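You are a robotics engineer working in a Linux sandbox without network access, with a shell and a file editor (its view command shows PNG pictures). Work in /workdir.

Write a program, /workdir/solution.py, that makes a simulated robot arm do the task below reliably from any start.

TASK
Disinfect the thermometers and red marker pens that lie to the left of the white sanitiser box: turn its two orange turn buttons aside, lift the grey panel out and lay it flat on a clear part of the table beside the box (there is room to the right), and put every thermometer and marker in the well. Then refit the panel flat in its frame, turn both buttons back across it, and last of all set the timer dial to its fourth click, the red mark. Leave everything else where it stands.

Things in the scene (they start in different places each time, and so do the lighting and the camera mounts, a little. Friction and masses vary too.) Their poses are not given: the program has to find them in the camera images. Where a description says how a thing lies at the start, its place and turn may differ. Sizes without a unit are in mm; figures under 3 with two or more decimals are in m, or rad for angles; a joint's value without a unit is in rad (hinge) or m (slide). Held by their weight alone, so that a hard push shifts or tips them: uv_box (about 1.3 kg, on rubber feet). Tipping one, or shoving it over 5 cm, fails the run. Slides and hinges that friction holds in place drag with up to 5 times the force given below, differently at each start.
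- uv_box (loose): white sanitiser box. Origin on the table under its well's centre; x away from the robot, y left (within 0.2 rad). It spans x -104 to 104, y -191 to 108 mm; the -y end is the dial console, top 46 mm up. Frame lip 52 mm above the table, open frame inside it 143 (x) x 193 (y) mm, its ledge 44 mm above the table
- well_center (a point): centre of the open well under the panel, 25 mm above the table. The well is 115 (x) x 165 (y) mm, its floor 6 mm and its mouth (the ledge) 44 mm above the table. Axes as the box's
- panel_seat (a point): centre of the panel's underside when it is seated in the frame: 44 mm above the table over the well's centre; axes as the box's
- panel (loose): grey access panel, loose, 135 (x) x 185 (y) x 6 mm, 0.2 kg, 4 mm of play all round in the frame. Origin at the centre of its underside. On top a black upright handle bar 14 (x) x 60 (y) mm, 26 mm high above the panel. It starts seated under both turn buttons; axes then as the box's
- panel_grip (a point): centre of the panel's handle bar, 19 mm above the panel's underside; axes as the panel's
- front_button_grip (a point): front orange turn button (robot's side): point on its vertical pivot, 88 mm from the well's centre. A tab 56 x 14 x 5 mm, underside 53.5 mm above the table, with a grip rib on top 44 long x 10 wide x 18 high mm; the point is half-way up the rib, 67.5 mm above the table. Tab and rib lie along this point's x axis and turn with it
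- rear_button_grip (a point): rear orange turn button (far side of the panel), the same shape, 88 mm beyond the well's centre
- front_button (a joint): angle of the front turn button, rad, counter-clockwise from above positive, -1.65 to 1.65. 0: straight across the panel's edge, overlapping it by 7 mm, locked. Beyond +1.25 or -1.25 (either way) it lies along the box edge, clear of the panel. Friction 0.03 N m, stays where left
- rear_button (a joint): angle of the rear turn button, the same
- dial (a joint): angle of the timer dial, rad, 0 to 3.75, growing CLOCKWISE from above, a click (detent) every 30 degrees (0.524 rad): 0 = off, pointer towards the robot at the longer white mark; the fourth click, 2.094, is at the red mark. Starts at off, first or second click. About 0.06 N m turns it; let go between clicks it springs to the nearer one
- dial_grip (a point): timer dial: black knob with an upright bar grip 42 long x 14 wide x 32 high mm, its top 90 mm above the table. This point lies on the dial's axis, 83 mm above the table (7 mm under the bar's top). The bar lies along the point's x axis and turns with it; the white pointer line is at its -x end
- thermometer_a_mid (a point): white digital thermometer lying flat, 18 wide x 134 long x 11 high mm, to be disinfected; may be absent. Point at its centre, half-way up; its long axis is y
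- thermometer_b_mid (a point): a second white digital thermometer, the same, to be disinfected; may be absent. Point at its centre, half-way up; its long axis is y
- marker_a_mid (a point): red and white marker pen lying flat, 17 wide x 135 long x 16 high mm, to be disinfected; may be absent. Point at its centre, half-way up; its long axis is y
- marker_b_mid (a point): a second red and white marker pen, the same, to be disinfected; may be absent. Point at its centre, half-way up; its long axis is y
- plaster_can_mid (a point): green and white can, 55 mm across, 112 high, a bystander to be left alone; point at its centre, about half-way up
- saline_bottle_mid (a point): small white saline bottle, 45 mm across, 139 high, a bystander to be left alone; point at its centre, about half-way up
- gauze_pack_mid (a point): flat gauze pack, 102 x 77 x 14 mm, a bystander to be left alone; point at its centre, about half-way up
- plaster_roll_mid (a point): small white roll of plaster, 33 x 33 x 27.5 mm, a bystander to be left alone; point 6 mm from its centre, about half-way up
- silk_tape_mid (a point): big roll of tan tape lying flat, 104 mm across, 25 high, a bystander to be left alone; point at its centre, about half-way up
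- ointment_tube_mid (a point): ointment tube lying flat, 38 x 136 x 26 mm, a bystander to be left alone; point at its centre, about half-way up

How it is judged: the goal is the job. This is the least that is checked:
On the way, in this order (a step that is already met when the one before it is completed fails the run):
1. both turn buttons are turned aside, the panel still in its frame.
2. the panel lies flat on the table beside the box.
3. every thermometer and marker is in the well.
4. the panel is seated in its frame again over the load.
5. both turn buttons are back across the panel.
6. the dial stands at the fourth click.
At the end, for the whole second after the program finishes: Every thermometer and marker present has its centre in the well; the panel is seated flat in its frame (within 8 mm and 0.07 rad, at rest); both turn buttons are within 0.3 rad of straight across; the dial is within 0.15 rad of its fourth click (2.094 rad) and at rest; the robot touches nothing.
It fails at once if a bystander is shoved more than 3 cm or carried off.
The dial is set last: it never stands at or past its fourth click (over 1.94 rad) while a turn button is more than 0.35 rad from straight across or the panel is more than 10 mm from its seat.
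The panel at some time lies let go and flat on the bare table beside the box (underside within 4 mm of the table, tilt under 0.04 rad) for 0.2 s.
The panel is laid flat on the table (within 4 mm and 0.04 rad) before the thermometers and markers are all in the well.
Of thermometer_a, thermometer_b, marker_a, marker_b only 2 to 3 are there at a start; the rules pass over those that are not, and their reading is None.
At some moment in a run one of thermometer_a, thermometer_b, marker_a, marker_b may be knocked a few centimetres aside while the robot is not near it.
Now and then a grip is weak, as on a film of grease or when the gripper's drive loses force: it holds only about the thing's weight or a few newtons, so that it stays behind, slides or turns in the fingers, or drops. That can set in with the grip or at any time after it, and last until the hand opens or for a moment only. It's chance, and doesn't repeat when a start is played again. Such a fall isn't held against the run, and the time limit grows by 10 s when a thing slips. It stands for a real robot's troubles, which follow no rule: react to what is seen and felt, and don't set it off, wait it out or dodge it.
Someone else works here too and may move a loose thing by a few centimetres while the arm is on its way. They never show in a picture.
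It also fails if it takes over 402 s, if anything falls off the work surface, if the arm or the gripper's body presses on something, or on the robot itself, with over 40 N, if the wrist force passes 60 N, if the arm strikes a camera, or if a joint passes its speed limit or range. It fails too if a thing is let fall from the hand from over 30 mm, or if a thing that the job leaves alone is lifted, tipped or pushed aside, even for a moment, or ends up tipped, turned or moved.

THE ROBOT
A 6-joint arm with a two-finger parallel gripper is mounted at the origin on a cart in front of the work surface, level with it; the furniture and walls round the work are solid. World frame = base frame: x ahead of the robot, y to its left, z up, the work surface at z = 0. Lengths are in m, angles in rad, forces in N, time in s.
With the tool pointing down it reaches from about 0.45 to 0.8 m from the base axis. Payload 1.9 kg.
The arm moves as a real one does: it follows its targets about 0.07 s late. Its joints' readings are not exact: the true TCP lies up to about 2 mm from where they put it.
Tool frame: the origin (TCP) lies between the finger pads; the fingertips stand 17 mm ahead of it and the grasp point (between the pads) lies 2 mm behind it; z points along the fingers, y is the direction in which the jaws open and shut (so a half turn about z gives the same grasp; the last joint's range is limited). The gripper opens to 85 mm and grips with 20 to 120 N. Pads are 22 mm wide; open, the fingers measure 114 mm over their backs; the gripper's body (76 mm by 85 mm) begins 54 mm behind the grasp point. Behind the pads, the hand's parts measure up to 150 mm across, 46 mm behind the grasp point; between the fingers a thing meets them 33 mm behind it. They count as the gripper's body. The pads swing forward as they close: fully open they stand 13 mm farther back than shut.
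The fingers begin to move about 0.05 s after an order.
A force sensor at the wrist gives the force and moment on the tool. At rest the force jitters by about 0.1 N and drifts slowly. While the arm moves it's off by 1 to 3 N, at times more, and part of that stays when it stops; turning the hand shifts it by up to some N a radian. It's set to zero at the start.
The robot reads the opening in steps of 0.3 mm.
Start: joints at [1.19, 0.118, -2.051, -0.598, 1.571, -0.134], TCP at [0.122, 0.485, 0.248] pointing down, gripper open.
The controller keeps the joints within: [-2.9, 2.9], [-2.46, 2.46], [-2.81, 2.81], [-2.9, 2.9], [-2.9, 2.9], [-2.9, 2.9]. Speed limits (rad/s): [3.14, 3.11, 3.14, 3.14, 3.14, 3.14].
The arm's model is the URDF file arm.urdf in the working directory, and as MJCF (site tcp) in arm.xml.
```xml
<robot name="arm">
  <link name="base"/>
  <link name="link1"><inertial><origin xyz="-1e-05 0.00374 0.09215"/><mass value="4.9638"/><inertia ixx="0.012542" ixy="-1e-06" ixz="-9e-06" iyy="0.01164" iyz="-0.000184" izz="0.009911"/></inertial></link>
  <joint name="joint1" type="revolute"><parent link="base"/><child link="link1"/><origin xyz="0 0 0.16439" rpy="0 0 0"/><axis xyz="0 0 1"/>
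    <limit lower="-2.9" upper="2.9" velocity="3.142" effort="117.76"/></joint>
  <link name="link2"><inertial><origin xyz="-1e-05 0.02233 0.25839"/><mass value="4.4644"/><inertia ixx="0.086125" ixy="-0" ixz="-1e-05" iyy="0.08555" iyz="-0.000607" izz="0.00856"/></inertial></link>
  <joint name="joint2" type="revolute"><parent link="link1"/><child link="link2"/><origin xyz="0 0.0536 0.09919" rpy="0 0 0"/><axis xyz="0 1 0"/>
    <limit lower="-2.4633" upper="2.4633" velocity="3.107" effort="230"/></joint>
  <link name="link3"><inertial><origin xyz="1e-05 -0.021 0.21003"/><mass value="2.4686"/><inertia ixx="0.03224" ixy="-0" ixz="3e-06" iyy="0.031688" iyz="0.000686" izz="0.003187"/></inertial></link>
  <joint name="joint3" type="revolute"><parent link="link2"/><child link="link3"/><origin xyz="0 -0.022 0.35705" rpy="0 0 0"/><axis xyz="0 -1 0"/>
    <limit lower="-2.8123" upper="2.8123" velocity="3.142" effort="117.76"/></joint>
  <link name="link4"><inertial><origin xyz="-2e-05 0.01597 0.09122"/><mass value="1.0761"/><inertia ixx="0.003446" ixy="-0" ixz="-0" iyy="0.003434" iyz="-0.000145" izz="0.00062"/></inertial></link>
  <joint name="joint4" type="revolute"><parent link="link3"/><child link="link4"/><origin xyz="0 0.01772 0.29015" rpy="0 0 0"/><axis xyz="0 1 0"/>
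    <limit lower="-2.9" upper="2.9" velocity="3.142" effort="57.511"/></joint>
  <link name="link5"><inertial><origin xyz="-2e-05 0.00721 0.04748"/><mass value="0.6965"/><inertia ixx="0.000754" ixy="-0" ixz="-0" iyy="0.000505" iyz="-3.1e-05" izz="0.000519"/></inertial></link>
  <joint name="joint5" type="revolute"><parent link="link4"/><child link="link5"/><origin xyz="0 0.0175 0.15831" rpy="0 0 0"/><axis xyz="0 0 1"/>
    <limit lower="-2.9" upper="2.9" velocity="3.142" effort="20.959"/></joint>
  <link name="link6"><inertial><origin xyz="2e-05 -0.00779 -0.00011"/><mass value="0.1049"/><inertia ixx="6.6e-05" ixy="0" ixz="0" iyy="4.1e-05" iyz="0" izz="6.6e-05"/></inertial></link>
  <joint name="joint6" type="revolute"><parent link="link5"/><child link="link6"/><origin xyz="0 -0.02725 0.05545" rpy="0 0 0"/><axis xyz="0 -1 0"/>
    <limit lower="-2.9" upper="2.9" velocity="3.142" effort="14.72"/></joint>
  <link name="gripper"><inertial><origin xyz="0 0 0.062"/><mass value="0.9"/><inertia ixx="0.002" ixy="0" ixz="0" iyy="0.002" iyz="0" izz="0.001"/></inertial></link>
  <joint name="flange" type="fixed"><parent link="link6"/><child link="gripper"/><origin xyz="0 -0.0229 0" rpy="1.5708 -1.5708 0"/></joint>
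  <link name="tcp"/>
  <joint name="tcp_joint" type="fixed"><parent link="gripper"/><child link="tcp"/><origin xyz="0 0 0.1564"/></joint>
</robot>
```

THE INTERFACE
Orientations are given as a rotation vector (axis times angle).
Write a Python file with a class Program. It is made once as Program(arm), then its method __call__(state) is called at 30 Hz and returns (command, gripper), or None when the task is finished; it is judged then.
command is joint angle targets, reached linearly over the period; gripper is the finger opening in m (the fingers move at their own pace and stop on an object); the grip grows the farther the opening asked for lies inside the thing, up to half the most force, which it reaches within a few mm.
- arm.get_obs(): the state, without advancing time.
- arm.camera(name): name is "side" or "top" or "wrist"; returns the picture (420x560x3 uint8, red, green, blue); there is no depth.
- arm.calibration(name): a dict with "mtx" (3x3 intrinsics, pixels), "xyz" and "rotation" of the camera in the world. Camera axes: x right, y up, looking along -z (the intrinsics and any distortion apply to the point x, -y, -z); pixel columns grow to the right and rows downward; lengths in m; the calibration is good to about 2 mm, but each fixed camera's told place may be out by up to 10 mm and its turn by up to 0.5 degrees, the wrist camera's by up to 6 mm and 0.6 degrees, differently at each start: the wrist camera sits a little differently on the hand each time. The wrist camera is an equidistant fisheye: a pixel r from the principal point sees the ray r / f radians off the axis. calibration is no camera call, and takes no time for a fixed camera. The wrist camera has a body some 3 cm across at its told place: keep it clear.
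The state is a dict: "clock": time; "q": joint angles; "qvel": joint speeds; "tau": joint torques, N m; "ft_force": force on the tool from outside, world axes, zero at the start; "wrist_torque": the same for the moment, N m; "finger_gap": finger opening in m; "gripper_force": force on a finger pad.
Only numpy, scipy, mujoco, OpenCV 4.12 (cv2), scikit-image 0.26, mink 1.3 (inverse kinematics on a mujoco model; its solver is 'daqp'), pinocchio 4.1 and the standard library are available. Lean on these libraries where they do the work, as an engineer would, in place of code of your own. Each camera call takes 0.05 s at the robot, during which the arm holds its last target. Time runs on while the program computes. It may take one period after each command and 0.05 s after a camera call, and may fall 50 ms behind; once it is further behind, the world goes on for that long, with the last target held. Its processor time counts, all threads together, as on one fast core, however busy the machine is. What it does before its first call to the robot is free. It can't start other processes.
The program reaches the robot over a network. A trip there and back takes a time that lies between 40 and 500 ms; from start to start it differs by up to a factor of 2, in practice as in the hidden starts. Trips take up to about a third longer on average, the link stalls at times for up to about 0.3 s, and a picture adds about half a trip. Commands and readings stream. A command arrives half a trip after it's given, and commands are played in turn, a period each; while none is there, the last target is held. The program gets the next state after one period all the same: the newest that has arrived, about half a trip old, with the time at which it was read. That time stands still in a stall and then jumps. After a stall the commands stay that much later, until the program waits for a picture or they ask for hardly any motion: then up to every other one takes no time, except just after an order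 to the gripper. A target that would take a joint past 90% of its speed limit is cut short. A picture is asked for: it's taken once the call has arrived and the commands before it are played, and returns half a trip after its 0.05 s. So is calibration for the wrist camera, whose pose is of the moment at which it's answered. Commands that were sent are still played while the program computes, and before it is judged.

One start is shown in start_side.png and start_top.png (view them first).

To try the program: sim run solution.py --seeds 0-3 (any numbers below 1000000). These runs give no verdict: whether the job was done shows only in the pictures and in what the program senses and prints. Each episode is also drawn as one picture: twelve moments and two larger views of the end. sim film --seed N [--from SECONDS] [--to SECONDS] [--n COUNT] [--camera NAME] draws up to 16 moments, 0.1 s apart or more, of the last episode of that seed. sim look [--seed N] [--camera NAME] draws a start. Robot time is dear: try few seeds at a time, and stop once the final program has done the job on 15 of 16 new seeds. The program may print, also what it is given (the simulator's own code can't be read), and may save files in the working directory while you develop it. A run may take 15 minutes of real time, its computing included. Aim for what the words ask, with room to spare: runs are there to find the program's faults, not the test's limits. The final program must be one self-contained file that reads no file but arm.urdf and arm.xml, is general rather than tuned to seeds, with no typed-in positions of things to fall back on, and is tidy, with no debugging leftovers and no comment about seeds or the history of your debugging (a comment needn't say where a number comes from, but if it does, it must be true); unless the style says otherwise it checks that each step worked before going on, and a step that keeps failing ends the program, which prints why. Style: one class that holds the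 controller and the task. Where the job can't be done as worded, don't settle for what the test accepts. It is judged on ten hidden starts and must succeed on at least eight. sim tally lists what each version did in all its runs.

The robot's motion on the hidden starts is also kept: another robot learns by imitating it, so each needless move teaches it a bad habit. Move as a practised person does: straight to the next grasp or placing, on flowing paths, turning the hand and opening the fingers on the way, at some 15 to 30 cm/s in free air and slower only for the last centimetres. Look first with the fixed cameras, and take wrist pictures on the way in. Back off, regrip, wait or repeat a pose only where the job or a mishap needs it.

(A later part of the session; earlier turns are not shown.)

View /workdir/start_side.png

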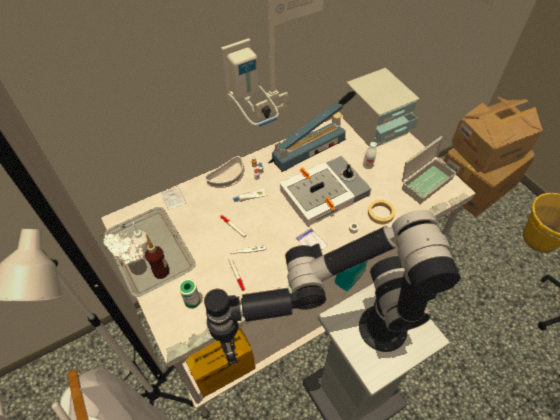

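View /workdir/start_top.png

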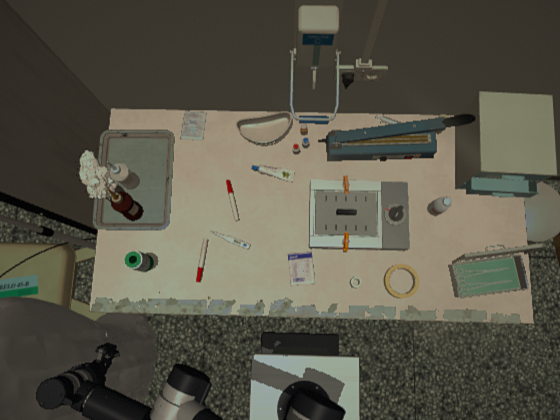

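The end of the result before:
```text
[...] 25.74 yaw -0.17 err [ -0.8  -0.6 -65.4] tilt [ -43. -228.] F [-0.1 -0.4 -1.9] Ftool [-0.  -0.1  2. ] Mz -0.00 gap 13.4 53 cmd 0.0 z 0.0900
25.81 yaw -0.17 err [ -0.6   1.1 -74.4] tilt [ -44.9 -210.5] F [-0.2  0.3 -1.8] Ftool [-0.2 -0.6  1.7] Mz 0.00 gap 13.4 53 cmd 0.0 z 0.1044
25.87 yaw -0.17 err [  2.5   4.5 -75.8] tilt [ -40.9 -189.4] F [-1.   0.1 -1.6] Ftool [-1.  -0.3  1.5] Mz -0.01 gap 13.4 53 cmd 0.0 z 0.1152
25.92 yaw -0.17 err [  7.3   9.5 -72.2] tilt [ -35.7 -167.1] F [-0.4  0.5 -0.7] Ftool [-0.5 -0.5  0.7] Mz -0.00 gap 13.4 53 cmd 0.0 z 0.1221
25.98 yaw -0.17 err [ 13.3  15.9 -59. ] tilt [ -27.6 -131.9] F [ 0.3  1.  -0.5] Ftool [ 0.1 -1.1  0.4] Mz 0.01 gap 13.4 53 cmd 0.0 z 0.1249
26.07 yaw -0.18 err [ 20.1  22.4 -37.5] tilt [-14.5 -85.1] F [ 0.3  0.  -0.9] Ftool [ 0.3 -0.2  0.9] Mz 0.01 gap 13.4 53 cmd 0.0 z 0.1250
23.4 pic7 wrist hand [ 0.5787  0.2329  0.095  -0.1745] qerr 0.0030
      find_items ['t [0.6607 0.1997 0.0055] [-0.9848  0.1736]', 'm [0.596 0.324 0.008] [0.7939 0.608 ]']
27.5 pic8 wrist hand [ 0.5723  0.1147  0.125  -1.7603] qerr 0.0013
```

```bash
cd /workdir && awk 'length>100{print FNR": "$0}' solution.py; grep -niE 'seed|debug|todo' solution.py; for n in $(grep -oE '\b[A-Z][A-Z_]{2,}\b|def [a-z_]+' solution.py | sed 's/def //' | sort -u); do [ $(grep -cw $n solution.py) -lt 2 ] && echo unused $n; done; md5sum solution.py; sim run solution.py --seeds 212-215
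```

```text
unused TCP
unused __call__
unused __init__
c6db31d61785274a631cf3cd852d1f67  solution.py
seed 212: ran (59.67 s, 0.94 s of it while the program computed)
  peaks (forces smoothed over 0.04 s; joint_speed as a share of its limit): {'wrist_N': 8.54, 'joint_speed': 0.54}
  printed:
    Done: 2 items in the well, panel locked, dial at 2.09 rad.
seed 213: ran (62.21 s, 0.92 s of it while the program computed)
  peaks (forces smoothed over 0.04 s; joint_speed as a share of its limit): {'wrist_N': 10.69, 'joint_speed': 0.53}
  printed:
    Done: 2 items in the well, panel locked, dial at 2.09 rad.
seed 214: ran (65.17 s, 0.96 s of it while the program computed)
  peaks (forces smoothed over 0.04 s; joint_speed as a share of its limit): {'wrist_N': 8.18, 'joint_speed': 0.55}; upsets: ['marker_b knocked at 22.5 s', 'thermometer_b was moved 24 mm at 23.6 s']
  printed:
    Done: 2 items in the well, panel locked, dial at 2.09 rad.
seed 215: ran (66.28 s, 0.82 s of it while the program computed)
  peaks (forces smoothed over 0.04 s; joint_speed as a share of its limit): {'wrist_N': 9.31, 'joint_speed': 0.55}; upsets: ['thermometer_a was moved 25 mm at 23.5 s', 'thermometer_a knocked at 60.7 s']
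  printed:
    Done: 2 items in the well, panel locked, dial at 2.08 rad.
seed 212 drawn, picture: /workdir/pics/film_63_212.png
seed 213 drawn, picture: /workdir/pics/film_63_213.png
seed 214 drawn, picture: /workdir/pics/film_63_214.png
seed 215 drawn, picture: /workdir/pics/film_63_215.png
4 run
```

```bash
cd /workdir && sim run solution.py --seeds 216-219
```

```text
seed 216: ran (62.6 s, 0.91 s of it while the program computed)
  peaks (forces smoothed over 0.04 s; joint_speed as a share of its limit): {'wrist_N': 13.3, 'joint_speed': 0.51}; upsets: ['marker_a was moved 17 mm at 3.9 s', 'marker_b knocked at 18.8 s']
  printed:
    Done: 2 items in the well, panel locked, dial at 2.09 rad.
seed 217: ran (64.51 s, 1.0 s of it while the program computed)
  peaks (forces smoothed over 0.04 s; joint_speed as a share of its limit): {'wrist_N': 10.64, 'joint_speed': 0.52}; upsets: ['marker_a knocked at 20.5 s']
  printed:
    Done: 2 items in the well, panel locked, dial at 2.09 rad.
seed 218: ran (62.78 s, 0.82 s of it while the program computed)
  peaks (forces smoothed over 0.04 s; joint_speed as a share of its limit): {'wrist_N': 9.49, 'joint_speed': 0.55}; upsets: ['marker_b knocked at 14.6 s', 'thermometer_a was moved 30 mm at 22.1 s']
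  printed:
    Done: 2 items in the well, panel locked, dial at 2.10 rad.
seed 219: ran (65.08 s, 1.0 s of it while the program computed)
  peaks (forces smoothed over 0.04 s; joint_speed as a share of its limit): {'wrist_N': 11.54, 'joint_speed': 0.55}; upsets: ['marker_b knocked at 15.7 s', 'marker_a was moved 19 mm at 22.4 s']
  printed:
    Done: 2 items in the well, panel locked, dial at 2.09 rad.
seed 216 drawn, picture: /workdir/pics/film_67_216.png
seed 217 drawn, picture: /workdir/pics/film_67_217.png
seed 218 drawn, picture: /workdir/pics/film_67_218.png
seed 219 drawn, picture: /workdir/pics/film_67_219.png
4 run
```

```bash
cd /workdir && cat > dev/ends.py <<'E'
import cv2,glob,sys,numpy as np
ims=[]
for s in range(int(sys.argv[1]),int(sys.argv[1])+8):
    a=cv2.imread(sorted(glob.glob(f'pics/film_*_{s}.png'))[-1]);a=np.hstack([a[730:1070,120:500],a[730:1070,620:]]);cv2.putText(a,str(s),(5,25),0,.8,(0,0,255),2);ims.append(a)
cv2.imwrite('dev/m.png',np.vstack([np.hstack(ims[i:i+2]) for i in range(0,8,2)]))
E
python3 dev/ends.py 212
```

View /workdir/dev/m.png

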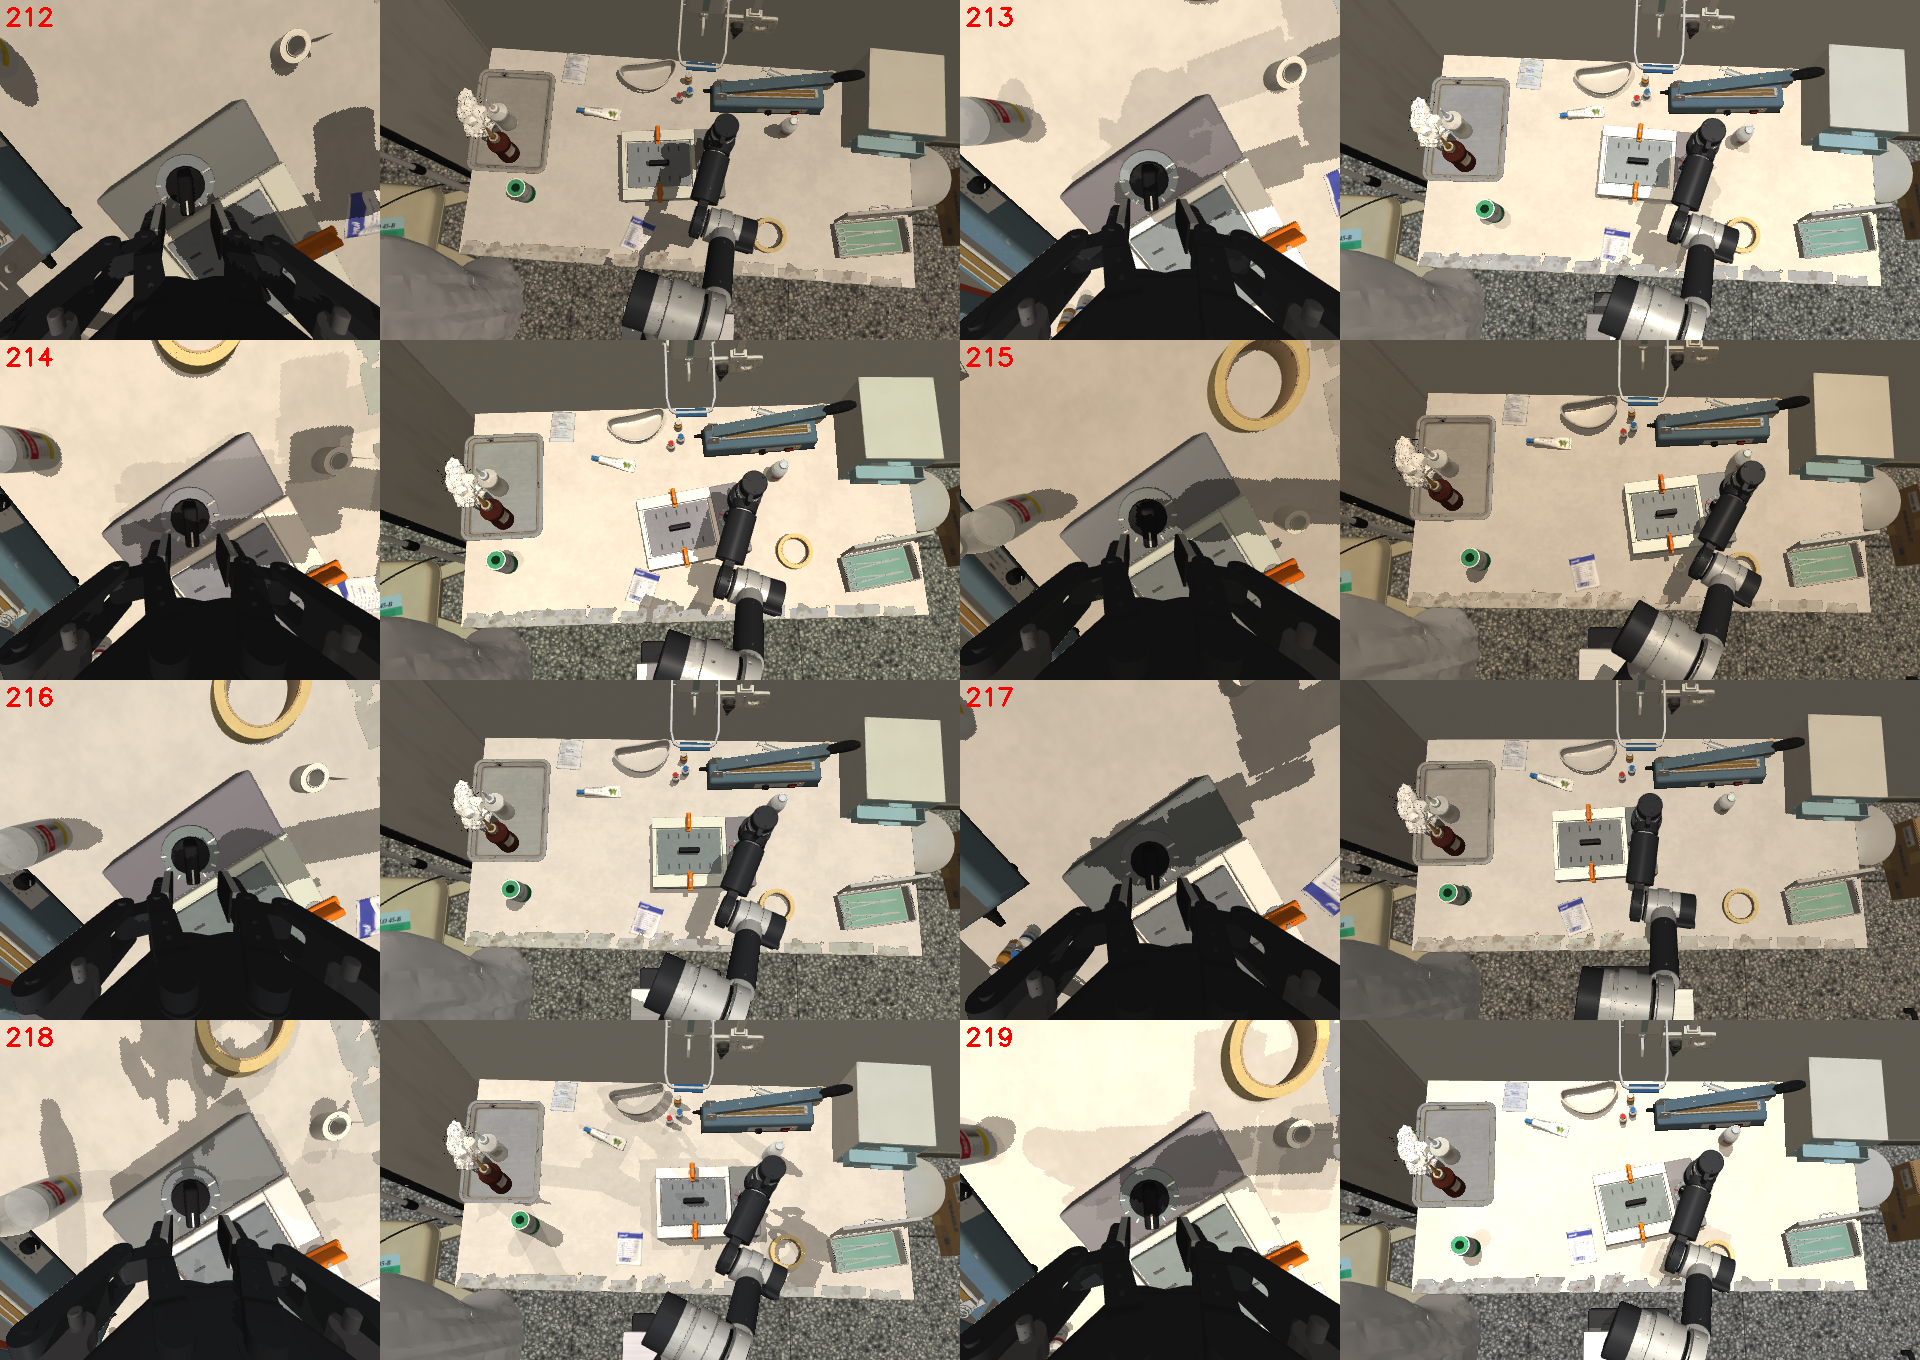

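```bash
cd /workdir && sim run solution.py --seeds 220-223
```

```text
seed 220: ran (66.13 s, 0.92 s of it while the program computed)
  peaks (forces smoothed over 0.04 s; joint_speed as a share of its limit): {'wrist_N': 8.47, 'joint_speed': 0.55}; upsets: ['marker_b knocked at 8.5 s']
  printed:
    Done: 3 items in the well, panel locked, dial at 2.08 rad.
seed 221: ran (63.99 s, 0.78 s of it while the program computed)
  peaks (forces smoothed over 0.04 s; joint_speed as a share of its limit): {'wrist_N': 10.54, 'joint_speed': 0.58}; upsets: ['thermometer_b was moved 17 mm at 22.5 s']
  printed:
    Done: 2 items in the well, panel locked, dial at 2.09 rad.
seed 222: ran (66.47 s, 0.85 s of it while the program computed)
  peaks (forces smoothed over 0.04 s; joint_speed as a share of its limit): {'wrist_N': 8.19, 'joint_speed': 0.55}; upsets: ['thermometer_a was moved 31 mm at 20.8 s', 'thermometer_a knocked at 35.6 s']
  printed:
    Done: 3 items in the well, panel locked, dial at 2.09 rad.
seed 223: ran (65.83 s, 0.81 s of it while the program computed)
  peaks (forces smoothed over 0.04 s; joint_speed as a share of its limit): {'wrist_N': 12.2, 'joint_speed': 0.54}; upsets: ['thermometer_b was moved 23 mm at 22.9 s', 'thermometer_b knocked at 41.9 s']
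  printed:
    Done: 2 items in the well, panel locked, dial at 2.09 rad.
seed 220 drawn, picture: /workdir/pics/film_71_220.png
seed 221 drawn, picture: /workdir/pics/film_71_221.png
seed 222 drawn, picture: /workdir/pics/film_71_222.png
seed 223 drawn, picture: /workdir/pics/film_71_223.png
4 run
```

```bash
cd /workdir && sim run solution.py --seeds 224-227; python3 dev/ends.py 220; sim tally | tail -12; md5sum solution.py
```

View /workdir/dev/m.png

```text
seed 224: ran (72.77 s, 0.92 s of it while the program computed)
  peaks (forces smoothed over 0.04 s; joint_speed as a share of its limit): {'wrist_N': 11.43, 'joint_speed': 0.53}; upsets: ['thermometer_b knocked at 13.8 s']
  printed:
    Done: 3 items in the well, panel locked, dial at 2.10 rad.
seed 225: ran (63.81 s, 0.82 s of it while the program computed)
  peaks (forces smoothed over 0.04 s; joint_speed as a share of its limit): {'wrist_N': 11.21, 'joint_speed': 0.55}; upsets: ['marker_b knocked at 10.3 s', 'thermometer_b was moved 20 mm at 22.2 s']
  printed:
    Done: 2 items in the well, panel locked, dial at 2.11 rad.
seed 226: ran (61.68 s, 0.92 s of it while the program computed)
  peaks (forces smoothed over 0.04 s; joint_speed as a share of its limit): {'wrist_N': 10.33, 'joint_speed': 0.54}; upsets: ['thermometer_b was moved 32 mm at 22.1 s', 'marker_a knocked at 38.0 s']
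  printed:
    Done: 2 items in the well, panel locked, dial at 2.10 rad.
seed 227: ran (68.68 s, 0.81 s of it while the program computed)
  peaks (forces smoothed over 0.04 s; joint_speed as a share of its limit): {'wrist_N': 13.09, 'joint_speed': 0.52}; upsets: ['thermometer_a was moved 24 mm at 22.6 s', 'thermometer_b knocked at 36.8 s']
  printed:
    Done: 3 items in the well, panel locked, dial at 2.08 rad.
seed 224 drawn, picture: /workdir/pics/film_75_224.png
seed 225 drawn, picture: /workdir/pics/film_75_225.png
seed 226 drawn, picture: /workdir/pics/film_75_226.png
seed 227 drawn, picture: /workdir/pics/film_75_227.png
4 run
version 14, dev/sol_dbg.py: 1 runs, on seeds 24; peak wrist force 12 N, highest fall 37 mm, largest shift of a thing to be left alone 0 mm
version 15, dev/sol_dbg.py: 4 runs, on seeds 100-103; peak wrist force 62 N, highest fall 6 mm, largest shift of a thing to be left alone 0 mm
version 16, dev/sol_dbg.py: 2 runs, on seeds 102-103; peak wrist force 15 N, highest fall 5 mm, largest shift of a thing to be left alone 0 mm
version 17, solution.py: 4 runs, on seeds 200-203; peak wrist force 13 N, highest fall 6 mm, largest shift of a thing to be left alone 0 mm
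version 18, dev/sol_dbg.py: 1 runs, on seeds 203; peak wrist force 0 N, highest fall 0 mm, largest shift of a thing to be left alone 0 mm
version 19, dev/sol_dbg.py: 2 runs, on seeds 203,206; peak wrist force 37 N, highest fall 6 mm, largest shift of a thing to be left alone 0 mm
version 20, solution.py: 4 runs, on seeds 204-207; peak wrist force 28 N, highest fall 5 mm, largest shift of a thing to be left alone 0 mm
version 21, solution.py: 5 runs, on seeds 206,208-211; peak wrist force 60 N, highest fall 6 mm, largest shift of a thing to be left alone 0 mm
version 22, dev/sol_dbg.py: 2 runs, on seeds 94,209; peak wrist force 58 N, highest fall 4 mm, largest shift of a thing to be left alone 0 mm
version 23, dev/sol_dbg.py: 1 runs, on seeds 94; peak wrist force 19 N, highest fall 4 mm, largest shift of a thing to be left alone 0 mm
version 24, dev/sol_dbg.py: 1 runs, on seeds 94; peak wrist force 14 N, highest fall 6 mm, largest shift of a thing to be left alone 0 mm
version 25, solution.py as it stands: 16 runs, on seeds 212-227; peak wrist force 13 N, highest fall 6 mm, largest shift of a thing to be left alone 1 mm
c6db31d61785274a631cf3cd852d1f67  solution.py
```

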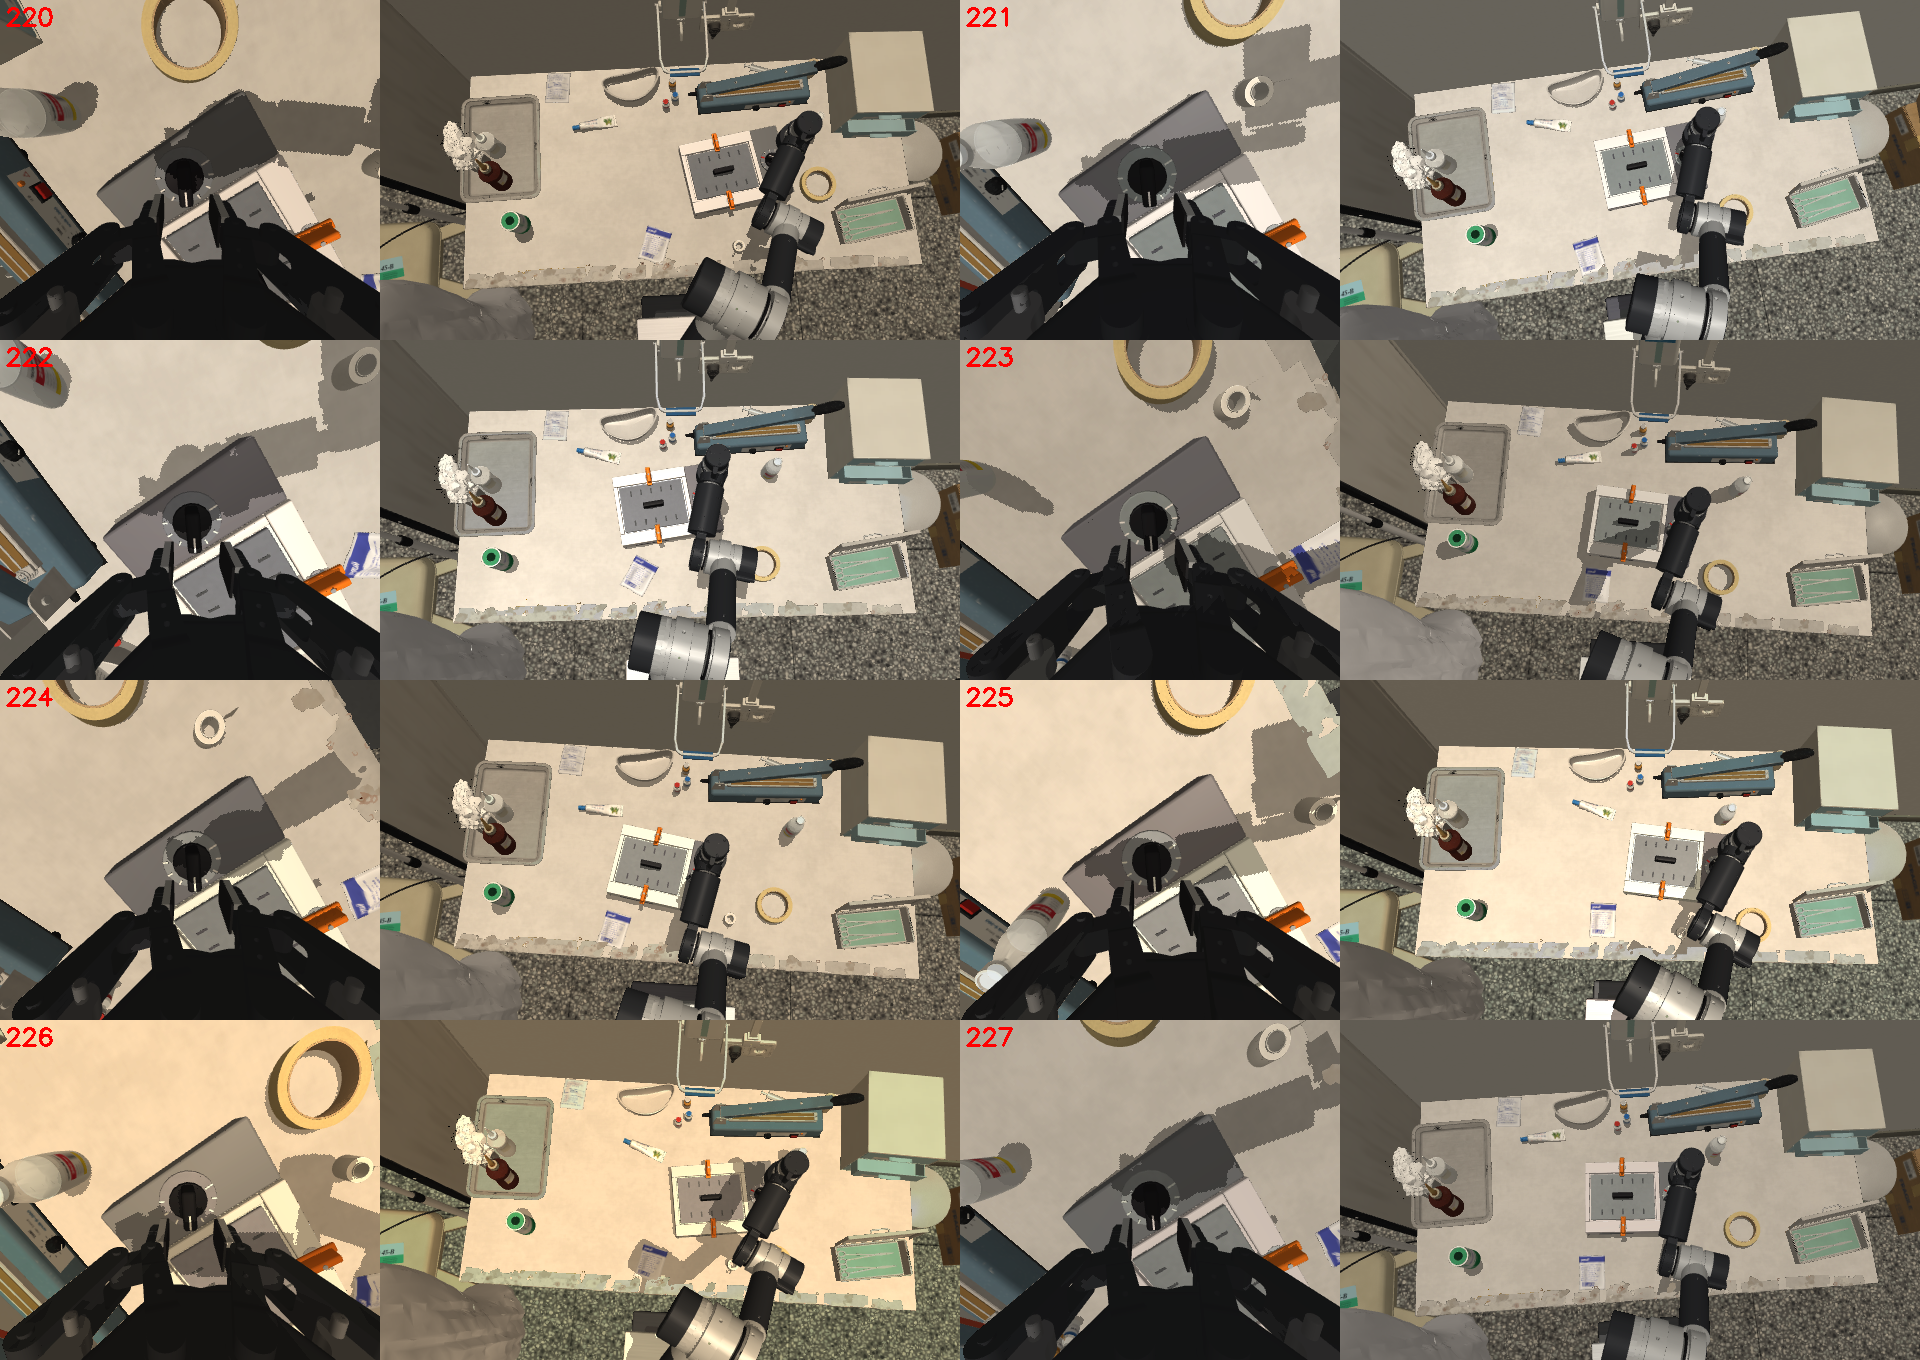

